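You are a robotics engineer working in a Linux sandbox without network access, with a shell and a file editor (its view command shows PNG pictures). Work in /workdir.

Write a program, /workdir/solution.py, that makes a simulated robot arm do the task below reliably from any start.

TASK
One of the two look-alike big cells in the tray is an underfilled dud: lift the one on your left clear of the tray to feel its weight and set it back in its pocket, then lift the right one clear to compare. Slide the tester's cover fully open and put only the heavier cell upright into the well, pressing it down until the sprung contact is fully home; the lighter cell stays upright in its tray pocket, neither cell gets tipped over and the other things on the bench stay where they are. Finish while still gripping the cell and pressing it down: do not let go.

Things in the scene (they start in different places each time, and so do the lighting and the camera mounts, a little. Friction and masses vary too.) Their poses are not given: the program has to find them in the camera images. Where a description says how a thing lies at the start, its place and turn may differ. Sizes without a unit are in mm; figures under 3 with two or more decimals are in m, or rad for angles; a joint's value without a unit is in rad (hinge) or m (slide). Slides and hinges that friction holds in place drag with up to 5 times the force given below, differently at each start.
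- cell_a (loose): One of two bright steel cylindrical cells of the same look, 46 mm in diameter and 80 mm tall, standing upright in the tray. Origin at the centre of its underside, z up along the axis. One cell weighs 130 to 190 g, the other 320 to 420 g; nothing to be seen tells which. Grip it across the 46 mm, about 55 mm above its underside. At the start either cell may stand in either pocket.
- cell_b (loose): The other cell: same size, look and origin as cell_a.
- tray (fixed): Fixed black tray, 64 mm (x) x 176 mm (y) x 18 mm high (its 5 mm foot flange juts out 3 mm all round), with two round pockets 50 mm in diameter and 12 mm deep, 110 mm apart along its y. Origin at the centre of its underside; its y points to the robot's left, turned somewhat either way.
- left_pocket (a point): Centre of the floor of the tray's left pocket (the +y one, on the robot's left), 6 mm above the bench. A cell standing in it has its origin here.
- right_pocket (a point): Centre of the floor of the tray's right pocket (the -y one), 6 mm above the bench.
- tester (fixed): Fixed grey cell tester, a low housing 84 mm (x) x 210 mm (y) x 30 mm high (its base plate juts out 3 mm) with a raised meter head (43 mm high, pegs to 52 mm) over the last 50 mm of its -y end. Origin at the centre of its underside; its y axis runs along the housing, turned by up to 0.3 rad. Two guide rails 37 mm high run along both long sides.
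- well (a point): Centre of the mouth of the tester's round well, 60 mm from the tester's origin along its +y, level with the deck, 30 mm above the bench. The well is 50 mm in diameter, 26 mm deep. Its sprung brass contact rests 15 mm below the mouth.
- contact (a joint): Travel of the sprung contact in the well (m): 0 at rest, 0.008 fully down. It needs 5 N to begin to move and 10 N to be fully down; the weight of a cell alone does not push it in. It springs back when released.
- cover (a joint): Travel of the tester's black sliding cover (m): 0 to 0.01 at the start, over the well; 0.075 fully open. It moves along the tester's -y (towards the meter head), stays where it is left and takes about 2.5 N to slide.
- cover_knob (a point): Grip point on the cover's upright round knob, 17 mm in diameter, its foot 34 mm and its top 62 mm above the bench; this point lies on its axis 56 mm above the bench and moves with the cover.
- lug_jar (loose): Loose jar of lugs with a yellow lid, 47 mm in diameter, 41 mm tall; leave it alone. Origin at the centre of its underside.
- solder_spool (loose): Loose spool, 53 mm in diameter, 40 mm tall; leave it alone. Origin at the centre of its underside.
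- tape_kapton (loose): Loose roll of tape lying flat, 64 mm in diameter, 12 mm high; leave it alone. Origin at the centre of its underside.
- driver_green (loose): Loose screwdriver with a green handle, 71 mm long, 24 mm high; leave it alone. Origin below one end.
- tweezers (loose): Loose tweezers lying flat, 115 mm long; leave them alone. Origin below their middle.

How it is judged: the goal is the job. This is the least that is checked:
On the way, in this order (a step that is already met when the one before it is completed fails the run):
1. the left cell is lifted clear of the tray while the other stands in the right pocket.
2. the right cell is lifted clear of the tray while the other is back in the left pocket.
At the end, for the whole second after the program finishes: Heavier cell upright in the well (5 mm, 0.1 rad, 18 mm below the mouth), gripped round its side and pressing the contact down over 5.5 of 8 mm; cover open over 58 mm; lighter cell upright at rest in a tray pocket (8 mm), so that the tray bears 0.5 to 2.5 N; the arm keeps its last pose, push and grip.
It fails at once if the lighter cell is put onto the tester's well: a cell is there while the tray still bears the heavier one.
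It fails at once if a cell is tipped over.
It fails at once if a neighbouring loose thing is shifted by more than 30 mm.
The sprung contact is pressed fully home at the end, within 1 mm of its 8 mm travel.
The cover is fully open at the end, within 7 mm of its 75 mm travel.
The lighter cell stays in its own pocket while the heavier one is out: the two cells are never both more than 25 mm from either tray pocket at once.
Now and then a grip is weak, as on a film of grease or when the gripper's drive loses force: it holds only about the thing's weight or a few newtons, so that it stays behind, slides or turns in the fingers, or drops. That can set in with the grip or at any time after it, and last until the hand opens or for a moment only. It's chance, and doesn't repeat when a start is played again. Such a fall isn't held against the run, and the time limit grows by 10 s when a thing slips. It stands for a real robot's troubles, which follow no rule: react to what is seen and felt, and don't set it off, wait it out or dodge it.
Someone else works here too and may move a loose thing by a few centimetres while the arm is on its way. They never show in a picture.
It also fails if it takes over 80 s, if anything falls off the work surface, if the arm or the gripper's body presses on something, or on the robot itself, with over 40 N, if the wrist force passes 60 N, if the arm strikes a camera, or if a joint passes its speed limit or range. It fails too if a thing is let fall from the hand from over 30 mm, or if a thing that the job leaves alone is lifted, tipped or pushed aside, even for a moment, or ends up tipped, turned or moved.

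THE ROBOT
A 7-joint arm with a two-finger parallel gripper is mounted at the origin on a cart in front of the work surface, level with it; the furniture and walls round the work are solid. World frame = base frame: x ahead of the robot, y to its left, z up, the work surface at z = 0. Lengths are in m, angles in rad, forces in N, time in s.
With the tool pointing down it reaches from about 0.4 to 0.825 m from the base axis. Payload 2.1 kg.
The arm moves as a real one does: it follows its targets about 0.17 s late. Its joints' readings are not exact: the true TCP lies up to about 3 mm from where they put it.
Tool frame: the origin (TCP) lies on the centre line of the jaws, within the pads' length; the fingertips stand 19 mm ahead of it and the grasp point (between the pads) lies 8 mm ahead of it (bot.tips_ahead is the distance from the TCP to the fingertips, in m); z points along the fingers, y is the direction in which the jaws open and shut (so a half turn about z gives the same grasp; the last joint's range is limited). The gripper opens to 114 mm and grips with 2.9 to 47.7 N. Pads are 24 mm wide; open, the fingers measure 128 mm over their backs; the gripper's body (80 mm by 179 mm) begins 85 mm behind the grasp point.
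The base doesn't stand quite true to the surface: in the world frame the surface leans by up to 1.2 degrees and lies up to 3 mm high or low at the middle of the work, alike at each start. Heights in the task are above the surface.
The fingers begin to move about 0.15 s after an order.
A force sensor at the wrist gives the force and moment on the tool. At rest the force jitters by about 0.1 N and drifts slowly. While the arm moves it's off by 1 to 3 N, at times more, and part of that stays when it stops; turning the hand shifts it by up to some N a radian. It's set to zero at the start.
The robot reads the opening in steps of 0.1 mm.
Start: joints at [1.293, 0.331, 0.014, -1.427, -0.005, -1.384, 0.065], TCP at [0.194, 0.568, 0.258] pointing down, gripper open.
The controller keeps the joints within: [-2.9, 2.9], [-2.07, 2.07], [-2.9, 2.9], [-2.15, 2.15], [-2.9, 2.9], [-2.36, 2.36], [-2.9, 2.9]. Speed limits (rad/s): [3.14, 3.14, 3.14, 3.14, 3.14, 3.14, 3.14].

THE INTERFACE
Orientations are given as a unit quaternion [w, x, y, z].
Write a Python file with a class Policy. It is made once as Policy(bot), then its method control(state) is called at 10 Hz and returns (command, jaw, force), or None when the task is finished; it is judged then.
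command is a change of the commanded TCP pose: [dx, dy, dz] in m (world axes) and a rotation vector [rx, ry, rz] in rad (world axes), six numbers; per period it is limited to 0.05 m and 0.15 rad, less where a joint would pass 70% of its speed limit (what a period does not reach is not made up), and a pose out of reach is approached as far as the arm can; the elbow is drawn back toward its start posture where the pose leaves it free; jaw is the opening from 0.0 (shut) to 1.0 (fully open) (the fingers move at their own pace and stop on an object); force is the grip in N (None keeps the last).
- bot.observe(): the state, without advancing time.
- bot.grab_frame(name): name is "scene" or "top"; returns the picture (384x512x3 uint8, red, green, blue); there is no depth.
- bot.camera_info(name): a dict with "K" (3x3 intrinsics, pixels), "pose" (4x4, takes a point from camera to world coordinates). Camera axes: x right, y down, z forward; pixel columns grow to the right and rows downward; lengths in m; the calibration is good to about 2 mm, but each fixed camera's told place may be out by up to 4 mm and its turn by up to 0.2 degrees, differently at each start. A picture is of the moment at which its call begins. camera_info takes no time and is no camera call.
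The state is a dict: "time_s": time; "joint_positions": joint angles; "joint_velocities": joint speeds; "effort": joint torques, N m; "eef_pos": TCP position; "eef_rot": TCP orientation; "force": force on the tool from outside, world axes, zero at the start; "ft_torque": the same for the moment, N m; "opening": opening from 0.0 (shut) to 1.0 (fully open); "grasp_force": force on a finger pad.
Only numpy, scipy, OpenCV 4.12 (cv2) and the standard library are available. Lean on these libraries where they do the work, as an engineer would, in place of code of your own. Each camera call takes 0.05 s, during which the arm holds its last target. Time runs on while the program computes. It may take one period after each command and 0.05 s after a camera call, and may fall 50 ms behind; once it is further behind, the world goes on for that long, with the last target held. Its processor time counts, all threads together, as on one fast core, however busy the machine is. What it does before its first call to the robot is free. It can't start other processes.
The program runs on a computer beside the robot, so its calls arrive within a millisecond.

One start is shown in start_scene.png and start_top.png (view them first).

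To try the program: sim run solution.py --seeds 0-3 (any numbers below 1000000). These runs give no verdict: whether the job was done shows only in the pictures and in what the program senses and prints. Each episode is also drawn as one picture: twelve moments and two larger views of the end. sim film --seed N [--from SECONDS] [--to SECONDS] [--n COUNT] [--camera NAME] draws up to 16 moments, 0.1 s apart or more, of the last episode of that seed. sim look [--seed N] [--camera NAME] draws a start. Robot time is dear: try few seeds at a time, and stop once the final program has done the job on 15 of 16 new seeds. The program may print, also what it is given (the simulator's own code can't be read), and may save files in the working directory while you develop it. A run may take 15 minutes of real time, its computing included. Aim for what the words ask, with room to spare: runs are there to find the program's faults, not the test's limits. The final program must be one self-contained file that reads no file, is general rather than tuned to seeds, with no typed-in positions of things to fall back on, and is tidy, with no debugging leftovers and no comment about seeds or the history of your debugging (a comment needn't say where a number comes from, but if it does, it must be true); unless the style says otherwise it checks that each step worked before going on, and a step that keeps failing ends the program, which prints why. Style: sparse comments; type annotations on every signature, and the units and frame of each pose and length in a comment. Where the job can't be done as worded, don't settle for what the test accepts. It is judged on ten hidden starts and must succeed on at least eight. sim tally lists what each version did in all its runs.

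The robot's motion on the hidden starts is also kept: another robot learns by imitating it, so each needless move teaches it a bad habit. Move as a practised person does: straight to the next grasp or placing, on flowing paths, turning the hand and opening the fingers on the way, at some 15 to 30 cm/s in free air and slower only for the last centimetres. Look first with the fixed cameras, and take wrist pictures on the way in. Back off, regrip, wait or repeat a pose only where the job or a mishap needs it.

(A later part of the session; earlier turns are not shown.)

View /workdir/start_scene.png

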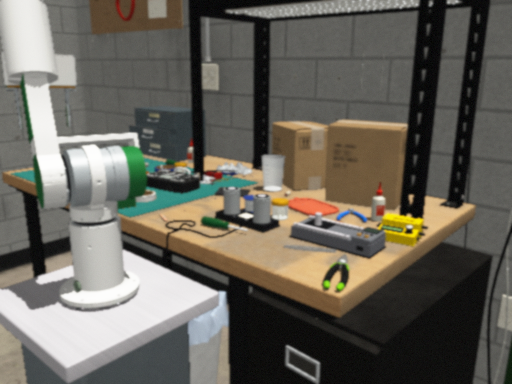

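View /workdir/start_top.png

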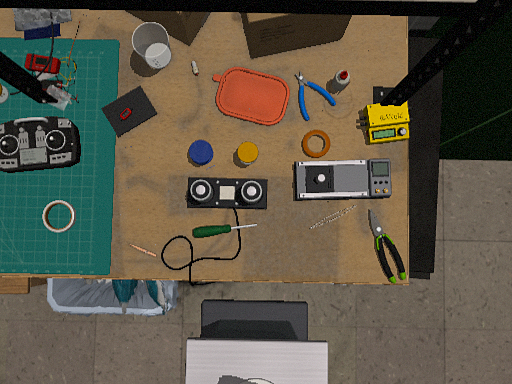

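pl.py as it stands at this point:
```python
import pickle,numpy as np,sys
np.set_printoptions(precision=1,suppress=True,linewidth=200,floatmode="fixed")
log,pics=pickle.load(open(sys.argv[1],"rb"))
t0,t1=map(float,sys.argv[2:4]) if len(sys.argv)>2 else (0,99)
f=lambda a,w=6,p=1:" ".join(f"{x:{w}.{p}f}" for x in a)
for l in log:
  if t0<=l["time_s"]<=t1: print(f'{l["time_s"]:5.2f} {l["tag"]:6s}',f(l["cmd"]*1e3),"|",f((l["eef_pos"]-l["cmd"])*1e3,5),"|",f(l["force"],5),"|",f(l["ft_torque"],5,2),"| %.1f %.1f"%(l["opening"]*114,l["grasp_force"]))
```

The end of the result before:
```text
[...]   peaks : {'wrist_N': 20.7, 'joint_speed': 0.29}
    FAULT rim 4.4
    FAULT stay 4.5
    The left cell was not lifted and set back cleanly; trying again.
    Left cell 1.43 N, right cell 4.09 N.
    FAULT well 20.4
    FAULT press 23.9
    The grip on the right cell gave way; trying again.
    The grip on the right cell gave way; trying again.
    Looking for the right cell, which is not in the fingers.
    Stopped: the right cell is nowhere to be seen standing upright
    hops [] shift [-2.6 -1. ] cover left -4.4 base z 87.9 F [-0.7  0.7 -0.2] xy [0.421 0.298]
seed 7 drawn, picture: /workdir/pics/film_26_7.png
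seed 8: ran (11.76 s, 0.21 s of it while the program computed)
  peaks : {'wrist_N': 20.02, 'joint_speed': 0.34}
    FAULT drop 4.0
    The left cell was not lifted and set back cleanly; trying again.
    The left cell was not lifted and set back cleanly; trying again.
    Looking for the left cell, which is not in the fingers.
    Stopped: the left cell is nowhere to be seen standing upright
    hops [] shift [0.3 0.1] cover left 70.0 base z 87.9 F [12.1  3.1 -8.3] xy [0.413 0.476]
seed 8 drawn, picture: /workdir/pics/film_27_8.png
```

```bash
cd /workdir; python3 pl.py logs/7.pkl 4.2 7; python3 pl.py logs/7.pkl 22 26.5;python3 pl.py logs/8.pkl 3.8 8.5; sim film --seed 7 --from 22.5 --to 26 --n 16;  sim film --seed 8 --from 4 --to 8 --n 16
```

```text
 4.22 weigh/settle   522.4  266.5  109.9 |  -0.4  -0.0  -1.6 |  -0.2  -0.4  -1.4 | -0.03  0.01  0.01 | 45.7 39.9
 4.33 run/weigh      522.4  266.5  109.9 |  -0.4  -0.1  -1.0 |  -0.2  -0.2  -1.4 | -0.02  0.02  0.01 | 45.7 39.9
 4.42 run/weigh      522.4  266.5  109.9 |  -0.4  -0.1  -0.8 |  -0.1  -0.3  -1.5 | -0.01  0.01 -0.00 | 45.7 39.9
 4.53 run/weigh      522.4  266.5  109.9 |  -0.3  -0.1  -0.7 |  -0.1  -0.2  -1.5 | -0.02  0.01  0.00 | 45.7 39.9
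 4.62 run/weigh      522.4  266.5  109.9 |  -0.1  -0.1  -0.4 |  -0.2   0.0  -1.0 | -0.01 -0.01 -0.01 | 45.9 11.8
 4.72 weigh/set_do   524.4  263.1  107.0 |  -1.8   3.4   2.6 |   0.0   0.1   0.5 | -0.01  0.00  0.00 | 46.8 0.0
 4.83 weigh/set_do   524.4  263.1  105.6 |  -0.3   2.3   3.9 |  -0.6   0.1   0.1 |  0.00  0.03 -0.01 | 47.4 0.0
 4.92 let_go/releas  524.2  265.4  109.5 |   1.7  -1.3  -0.0 |   0.2  -0.3   0.2 | -0.03 -0.03  0.00 | 47.5 0.0
 5.03 let_go/releas  524.2  265.4  109.5 |   1.0  -0.6  -0.2 |  -0.1   0.1   0.5 | -0.01  0.02 -0.01 | 50.4 0.0
 5.12 let_go/releas  524.2  265.4  109.5 |   0.1  -0.2  -0.3 |  -0.1   0.1   0.4 | -0.02  0.02 -0.00 | 62.2 0.0
 5.22 reach_/glide   524.0  265.5  106.4 |   0.1  -0.1   2.8 |  -0.2   0.0   0.2 | -0.01  0.01 -0.00 | 75.5 0.0
 5.33 reach_/glide   523.6  265.8   97.2 |   1.2   0.1  11.5 |  -0.6  -0.2   0.7 | -0.02  0.01  0.00 | 81.2 0.0
 5.42 reach_/glide   523.0  266.2   83.3 |   1.9   0.1  19.0 |  -0.0   0.0   0.4 | -0.02  0.01  0.00 | 81.9 0.0
 5.53 reach_/glide   522.6  266.5   74.1 |   1.2  -0.2  16.8 |  -0.2   0.5   0.8 | -0.02  0.01 -0.02 | 82.0 0.0
 5.62 reach_/glide   522.4  266.6   71.0 |   0.2  -0.2   9.1 |   0.0  -0.4  -0.6 | -0.02  0.01 -0.02 | 82.0 0.0
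 5.72 close_/settle  522.4  266.6   71.0 |  -0.3  -0.2   2.8 |  -0.5   0.1  -0.1 | -0.02  0.01 -0.01 | 82.0 0.0
 5.83 grasp/close_   522.4  266.6   71.0 |  -0.2  -0.2   0.6 |  -0.5  -0.1   0.2 | -0.02  0.03 -0.01 | 82.0 0.0
 5.92 grasp/close_   522.4  266.6   71.0 |  -0.1  -0.1  -0.0 |  -0.0   0.1   0.1 | -0.02  0.00  0.00 | 79.1 0.0
 6.03 grasp/close_   522.4  266.6   71.0 |  -0.1  -0.1  -0.2 |  -0.0   0.1   0.2 | -0.00  0.01  0.01 | 67.3 0.0
 6.12 grasp/close_   522.4  266.6   71.0 |  -0.2  -0.1  -0.4 |  -0.1   0.0   0.2 |  0.01  0.01 -0.00 | 53.9 0.0
 6.22 grasp/close_   522.4  266.6   71.0 |  -0.1  -0.1  -0.4 |  -0.4   0.1   1.4 | -0.06  0.01 -0.00 | 46.1 6.0
 6.33 grasp/close_   522.4  266.6   71.0 |  -0.0  -0.2  -0.4 |  -0.3  -0.1   2.1 | -0.03  0.01  0.01 | 45.7 39.9
 6.42 weigh/glide    522.5  266.6   74.2 |  -0.0  -0.1  -3.6 |  -0.4   0.0   2.6 | -0.05  0.02 -0.01 | 45.7 39.9
 6.53 weigh/glide    522.4  266.5   80.4 |  -0.6  -0.3  -9.7 |   0.8   0.4  -0.7 |  0.04 -0.13  0.00 | 45.7 39.9
 6.62 weigh/glide    522.4  266.5   88.0 |  -0.8  -0.7 -14.3 |   3.4   0.5  -1.7 |  0.26 -0.78  0.01 | 45.7 39.9
 6.72 weigh/glide    522.4  266.5   98.3 |  -1.0  -0.8 -17.0 |   2.8   0.7  -2.2 |  0.15 -0.45 -0.00 | 45.7 39.9
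 6.83 weigh/glide    522.4  266.5  107.4 |  -5.2  -2.6 -17.5 |  -1.0  -0.9  -2.1 | -0.05  0.07 -0.01 | 45.7 39.9
 6.92 weigh/glide    522.4  266.5  110.6 |  -0.9  -0.3 -10.6 |   0.4  -0.1  -1.3 |  0.04 -0.08 -0.01 | 45.7 39.9
22.07 carry/glide    438.1   22.6  129.6 |  17.3  31.7   1.1 |  -1.0  -0.2  -3.6 | -0.00  0.00 -0.01 | 45.5 40.0
22.18 carry/glide    429.6    5.2  126.4 |  15.4  27.8   4.1 |  -0.4   0.4  -3.7 | -0.04  0.04  0.01 | 45.5 40.0
22.27 carry/glide    424.4   -5.6  118.5 |  11.0  19.6  10.0 |  -0.8  -1.2  -3.6 | -0.09  0.02 -0.00 | 45.5 40.0
22.38 carry/glide    422.7   -9.2  108.1 |   4.1   8.6  14.7 |  -1.9  -0.7  -2.5 | -0.10  0.22  0.01 | 45.5 40.0
22.48 carry/glide    422.6   -9.4  102.7 |   1.1  -0.4  12.8 |  -0.7  -2.0  -3.1 | -0.27  0.04  0.01 | 45.5 40.0
22.57 load/insert    422.6   -9.4  102.7 |  -0.0   0.4   5.5 |  -0.2  -0.4  -4.0 | -0.07  0.04  0.00 | 45.5 40.0
22.68 load/insert    422.6   -9.4  102.7 |   0.6   3.6   1.9 |  -0.5   2.5  -4.0 |  0.39  0.05 -0.01 | 45.5 40.0
22.77 load/insert    422.6   -9.4  100.1 |   2.0   1.0   3.1 |   0.5  -0.2  -4.1 | -0.17 -0.08 -0.02 | 45.5 40.0
22.88 load/insert    422.6   -9.4   98.6 |   1.0   0.5   2.5 |  -0.7   0.7  -3.6 | -0.01  0.04  0.01 | 45.5 40.0
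22.98 load/insert    422.6   -9.4   96.7 |   0.5   0.2   2.6 |  -0.8  -0.1  -3.7 | -0.03  0.05 -0.01 | 45.5 40.0
23.07 load/insert    422.6   -9.4   94.7 |   0.3   0.0   2.6 |  -0.7   0.5  -3.8 | -0.03  0.01  0.00 | 45.5 40.0
23.18 load/insert    422.6   -9.4   92.9 |   0.1  -0.1   2.5 |  -0.6   0.6  -3.6 | -0.02  0.03 -0.00 | 45.5 40.0
23.27 load/insert    422.6   -9.4   90.9 |   0.0  -0.2   2.6 |  -0.4   0.2  -2.4 |  0.00  0.03 -0.01 | 45.5 40.0
23.38 load/insert    422.6   -9.4   89.0 |   0.5  -0.6   3.1 |  -0.8  -0.2   0.2 | -0.11  0.06  0.00 | 45.5 40.0
23.48 load/insert    422.6   -9.4   87.5 |   1.3  -1.9   3.5 |  -0.5  -0.4   2.2 | -0.20  0.06 -0.01 | 45.5 40.0
23.57 load/insert    422.6   -9.4   86.5 |   2.0  -3.1   3.5 |  -0.1  -1.0   7.0 | -0.17 -0.02  0.01 | 45.5 40.0
23.68 load/insert    422.6   -9.4   85.5 |   2.2  -4.2   4.0 |   0.1  -0.7  10.0 |  0.06  0.11  0.00 | 45.5 40.0
23.77 insert/press   422.6   -9.4   85.5 |   2.3  -4.3   3.8 |   0.2  -1.0  12.9 |  0.00  0.11  0.00 | 45.5 40.0
23.88 insert/press   422.6   -9.4   85.5 |   2.4  -4.4   3.7 |   0.2  -1.0  13.6 |  0.01  0.11 -0.01 | 45.5 40.0
23.98 insert/press   422.6   -9.4   85.5 |   2.9  -5.4   2.0 |   1.7  -2.7   3.7 | -0.66 -0.45 -0.01 | 46.1 2.9
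24.07 let_go/releas  425.5  -14.8   87.5 |   0.0  -0.2  -0.2 |   2.1  -3.1   7.0 | -0.62 -0.47 -0.02 | 45.7 39.9
24.18 let_go/releas  425.5  -14.8   87.5 |  -1.5  -0.3  -1.2 |   1.2  -1.4   0.5 | -0.18 -0.22 -0.02 | 48.6 0.5
24.27 let_go/releas  425.5  -14.8   87.5 |  -4.0   4.1  -2.5 |   0.1  -0.6   1.0 | -0.14  0.04  0.01 | 60.3 0.0
24.38 reach_/glide   424.9  -13.5   85.8 |  -2.1   1.2  -0.8 |  -0.9  -0.1   0.3 | -0.03  0.03 -0.01 | 73.6 0.0
24.48 reach_/glide   423.3  -10.6   81.7 |   0.1  -2.0   3.0 |  -0.8  -0.1  -0.0 | -0.01  0.03 -0.01 | 80.9 0.0
24.57 reach_/glide   422.6   -9.4   80.0 |   2.7  -2.6   3.8 |  -0.7   0.2   0.3 | -0.02 -0.00 -0.01 | 81.9 0.0
24.68 close_/settle  422.6   -9.4   80.0 |   1.6  -1.3   1.6 |  -0.8   0.2   0.2 | -0.00  0.03  0.01 | 82.0 0.0
24.77 grasp/close_   422.6   -9.4   80.0 |   0.8  -0.6   0.4 |  -0.6   0.3   0.3 | -0.02  0.03  0.00 | 82.0 0.0
24.88 grasp/close_   422.6   -9.4   80.0 |   0.4  -0.3  -0.1 |  -0.5   0.1   0.2 |  0.01  0.03 -0.00 | 79.1 0.0
24.98 grasp/close_   422.6   -9.4   80.0 |   0.2  -0.1  -0.3 |  -0.3   0.2   0.4 | -0.02  0.02 -0.00 | 67.3 0.0
25.07 grasp/close_   422.6   -9.4   80.0 |   0.0  -0.0  -0.3 |  -0.6  -0.1   0.3 | -0.02  0.03 -0.01 | 53.9 0.0
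25.18 grasp/close_   422.6   -9.4   80.0 |   0.3   0.0  -0.4 |   0.7   0.6  -1.0 |  0.06 -0.15 -0.03 | 40.5 3.5
25.27 grasp/close_   422.6   -9.4   80.0 |   0.4  -0.6  -0.4 |   0.7  -0.6  -1.4 | -0.18 -0.25  0.02 | 37.4 29.8
25.38 grasp/close_   422.6   -9.4   80.0 |   0.4  -0.7  -0.4 |   0.8  -0.7  -1.0 | -0.15 -0.25  0.01 | 37.4 29.9
25.48 grasp/close_   422.6   -9.4   80.0 |   0.4  -0.7  -0.4 |   0.9  -0.5  -1.0 | -0.16 -0.30  0.02 | 37.4 29.9
25.57 step_a/releas  423.0  -10.0   79.6 |  -0.0  -0.0  -0.0 |   1.0  -0.6  -0.5 | -0.17 -0.33 -0.00 | 37.4 30.0
25.68 step_a/releas  423.0  -10.0   79.6 |  -0.5   0.2  -0.2 |   0.6   0.3   1.0 | -0.04 -0.12  0.00 | 40.4 0.2
25.77 step_a/releas  423.0  -10.0   79.6 |  -2.2   0.3  -0.5 |  -0.8   0.3   0.1 | -0.01  0.02  0.01 | 52.2 0.0
25.88 step_a/glide   423.0  -10.0   82.7 |  -1.3   0.3  -3.7 |  -0.5   0.5  -0.1 | -0.02  0.02  0.00 | 65.5 0.0
25.98 step_a/glide   423.0  -10.0   91.9 |  -2.5   0.3 -12.6 |  -0.6   0.6  -0.8 | -0.00  0.04 -0.01 | 78.3 0.0
26.07 step_a/glide   423.0  -10.0  107.4 |  -4.5  -0.3 -22.1 |  -0.9  -0.0  -0.9 | -0.00  0.05  0.01 | 81.5 0.0
26.18 step_a/glide   423.0   -8.8  125.8 |  -2.6  -1.7 -27.6 |  -0.5  -0.7  -0.6 | -0.01  0.05 -0.01 | 82.0 0.0
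26.27 step_a/glide   423.0   -2.7  139.9 |  -0.7  -6.8 -25.7 |  -1.3  -0.3  -0.3 | -0.02  0.04  0.00 | 82.0 0.0
26.38 step_a/glide   423.0    8.7  149.0 |  -0.6 -15.4 -19.8 |  -1.0   0.4   0.7 | -0.04  0.03  0.01 | 82.0 0.0
26.48 step_a/glide   423.0   24.8  152.8 |  -0.7 -24.5 -12.1 |  -0.1   0.6  -0.0 | -0.04  0.03 -0.01 | 82.0 0.0
 3.81 weigh/glide    427.2  174.4   98.4 |  -1.5  -0.9 -16.8 |   5.1   0.9  -5.0 |  0.31 -0.49  0.02 | 45.5 40.0
 3.91 weigh/glide    427.2  174.4  107.6 |  -6.1  -2.8 -17.4 |   0.5  -1.5  -4.0 | -0.14  0.31  0.02 | 45.5 40.0
 4.01 weigh/glide    427.2  174.4  110.8 |  -2.3  -0.9 -10.9 |   1.1  -0.3  -3.4 | -0.02  0.03  0.03 | 45.5 40.0
 4.11 weigh/settle   427.2  174.4  110.8 |  -0.1   0.0  -4.0 |   1.3  -0.5  -3.8 |  0.02  0.02  0.02 | 45.5 40.0
 4.21 weigh/settle   427.2  174.4  110.8 |  -0.5  -0.5  -1.4 |   1.1  -0.7  -0.3 | -0.05  0.03  0.01 | 46.8 0.0
 4.31 weigh/set_do   427.2  174.4  106.8 |   0.9   0.0   3.9 |   2.6  -0.3  -0.0 |  0.00 -0.05  0.03 | 47.4 0.0
 4.41 weigh/set_do   427.2  174.4  106.7 |  -0.3  -0.1   3.8 |   1.2  -0.3   1.9 |  0.02  0.14  0.01 | 47.5 0.8
 4.51 let_go/releas  426.9  174.3  110.6 |   2.2   1.6   0.1 |   1.9  -0.4   4.8 |  0.04  0.14  0.02 | 47.5 2.1
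 4.61 let_go/releas  426.9  174.3  110.6 |   1.2   1.2  -0.1 |   1.8  -0.2   3.3 |  0.02  0.11  0.02 | 50.4 1.3
 4.71 let_go/releas  426.9  174.3  110.6 |   1.1   0.8  -0.6 |   1.6  -0.3   0.1 | -0.02  0.02  0.03 | 62.2 0.0
 4.81 reach_/glide   426.9  174.3  107.4 |   0.8   0.1   2.1 |   1.8  -0.3   0.0 | -0.02  0.02  0.03 | 75.5 0.0
 4.91 reach_/glide   427.0  174.3   97.9 |   0.8   0.1  10.3 |   1.8  -0.5   0.8 | -0.05  0.02  0.03 | 81.2 0.0
 5.01 reach_/glide   427.1  174.3   83.7 |  -0.1  -0.1  18.7 |   1.5   0.1   3.6 |  0.10  0.23  0.01 | 81.9 1.5
 5.11 reach_/glide   427.2  174.3   74.2 |  -2.8   0.6  16.5 |  -0.6   0.7  -0.2 |  0.07  0.33  0.01 | 82.0 0.6
 5.21 reach_/glide   427.2  174.3   71.0 |  -7.0  -0.6   8.3 |  -6.8  -1.3   3.4 | -0.18  1.96  0.02 | 82.1 4.5
 5.31 close_/settle  427.2  174.3   71.0 | -10.3  -1.7   0.9 |  -9.2  -1.9   3.5 | -0.33  2.47  0.02 | 82.1 5.6
 5.41 close_/settle  427.2  174.3   71.0 | -11.5  -1.9  -2.1 |  -9.7  -2.2   3.7 | -0.35  2.64  0.01 | 82.1 6.0
 5.51 close_/settle  427.2  174.3   71.0 | -11.8  -2.0  -2.9 | -10.2  -2.0   5.3 | -0.37  2.73  0.00 | 82.1 6.7
 5.61 close_/settle  427.2  174.3   71.0 | -11.8  -2.0  -3.0 | -10.3  -2.1   5.8 | -0.38  2.78  0.02 | 82.1 6.9
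 5.71 close_/settle  427.2  174.3   71.0 | -11.8  -1.9  -3.0 | -10.4  -2.2   6.0 | -0.39  2.79  0.02 | 82.1 7.0
 5.81 close_/settle  427.2  174.3   71.0 | -11.8  -1.9  -3.0 | -10.4  -2.2   6.4 | -0.39  2.79  0.02 | 82.1 7.1
 5.91 grasp/close_   427.2  174.3   71.0 | -11.8  -1.9  -3.0 | -10.5  -2.2   6.4 | -0.42  2.79  0.01 | 82.1 7.1
 6.01 grasp/close_   427.2  174.3   71.0 | -11.8  -1.9  -3.0 | -10.4  -2.4   6.6 | -0.42  2.80  0.02 | 82.1 7.2
 6.11 grasp/close_   427.2  174.3   71.0 | -11.8  -1.9  -3.1 | -10.6  -2.5   6.7 | -0.43  2.82  0.01 | 82.1 7.3
 6.21 grasp/close_   427.2  174.3   71.0 | -11.8  -1.9  -3.1 | -10.6  -2.5   6.9 | -0.42  2.82  0.01 | 82.1 7.3
 6.31 grasp/close_   427.2  174.3   71.0 | -11.8  -1.9  -3.1 | -10.5  -2.4   6.8 | -0.44  2.81 -0.01 | 82.1 7.4
 6.41 grasp/close_   427.2  174.3   71.0 | -11.8  -1.9  -3.1 | -10.6  -2.4   7.2 | -0.43  2.82  0.01 | 82.1 7.4
 6.51 grasp/close_   427.2  174.3   71.0 | -11.8  -1.9  -3.1 | -10.5  -2.6   7.2 | -0.44  2.83  0.02 | 82.1 7.5
 6.61 grasp/close_   427.2  174.3   71.0 | -11.8  -1.9  -3.1 | -10.6  -2.6   7.4 | -0.46  2.83  0.00 | 82.1 7.5
 6.71 grasp/close_   427.2  174.3   71.0 | -11.8  -1.9  -3.1 | -10.6  -2.6   7.5 | -0.44  2.83  0.02 | 82.1 7.6
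 6.81 grasp/close_   427.2  174.3   71.0 | -11.8  -1.9  -3.1 | -10.8  -2.7   7.5 | -0.47  2.86  0.02 | 82.1 7.7
 6.91 grasp/close_   427.2  174.3   71.0 | -11.8  -1.9  -3.1 | -10.7  -2.6   7.7 | -0.45  2.85  0.02 | 82.2 7.7
 7.01 grasp/close_   427.2  174.3   71.0 | -11.8  -1.9  -3.2 | -10.7  -2.6   7.9 | -0.47  2.85  0.01 | 82.2 7.8
 7.11 grasp/close_   427.2  174.3   71.0 | -11.8  -1.9  -3.2 | -10.7  -2.6   8.0 | -0.46  2.85  0.01 | 82.2 7.8
 7.21 grasp/close_   427.2  174.3   71.0 | -11.8  -1.9  -3.2 | -10.9  -2.6   8.1 | -0.45  2.88  0.01 | 82.2 7.9
 7.31 grasp/close_   427.2  174.3   71.0 | -11.8  -1.9  -3.2 | -10.8  -2.5   8.3 | -0.47  2.89  0.01 | 82.2 7.9
 7.41 grasp/close_   427.2  174.3   71.0 | -12.1  -1.9  -3.1 | -12.6  -3.0  12.8 | -0.47  3.16  0.00 | 80.5 49.9
 7.51 grasp/close_   427.2  174.3   71.0 | -12.1  -1.8  -3.1 | -12.5  -2.9  13.0 | -0.47  3.16 -0.01 | 80.5 49.9
 7.61 grasp/close_   427.2  174.3   71.0 | -12.1  -1.9  -3.1 | -12.7  -2.8  13.4 | -0.46  3.16  0.00 | 80.5 50.0
 7.71 step_a/releas  415.1  172.4   67.9 |  -0.1  -0.0  -0.1 | -11.9  -1.8  15.0 | -0.28  2.96 -0.00 | 80.5 50.3
 7.81 step_a/glide   415.1  172.4   70.8 |  -0.7  -0.1  -3.2 |  -5.0  -1.6  10.5 | -0.27  1.60 -0.03 | 81.5 10.7
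 7.91 step_a/glide   415.1  172.4   79.4 |  -1.1   0.2 -11.2 |   0.0  -1.3  -1.1 | -0.16  0.39  0.03 | 82.0 1.5
 8.01 step_a/glide   415.1  172.4   93.8 |  -0.9  -0.1 -20.7 |   1.4  -0.1  -0.0 | -0.02  0.02  0.02 | 82.0 0.0
 8.11 step_a/glide   415.1  172.4  113.3 |  -0.5  -1.5 -28.6 |   0.9   0.3  -0.1 | -0.01  0.03  0.02 | 82.0 0.0
 8.21 step_a/glide   415.1  174.8  130.1 |   0.3  -3.7 -29.0 |   0.9  -1.7   0.2 | -0.01  0.02  0.05 | 82.0 0.0
 8.31 step_a/glide   415.1  182.0  142.6 |   0.9  -9.1 -24.6 |   2.1  -0.6   0.7 | -0.04  0.03  0.02 | 82.0 0.0
 8.41 step_a/glide   415.1  194.6  150.4 |   1.2 -18.0 -18.1 |   2.0  -1.0  -0.2 | -0.07  0.00  0.03 | 82.0 0.0
picture: /workdir/pics/part_0_7.png
picture: /workdir/pics/part_1_8.png
```

View /workdir/pics/part_0_7.png

```bash
cd /workdir; python3 - <<'E'
import pickle,cv2,numpy as np
R=[]
for s in (7,8):
    log,p=pickle.load(open(f"logs/{s}.pkl","rb"))
    R.append(np.hstack([cv2.resize(p[-2][2][120:290,130:390],(780,510)),cv2.resize(p[-1][2][150:280,180:393],(835,510))]))
cv2.imwrite("T.png",np.vstack(R)[...,::-1])
E
```

View /workdir/T.png

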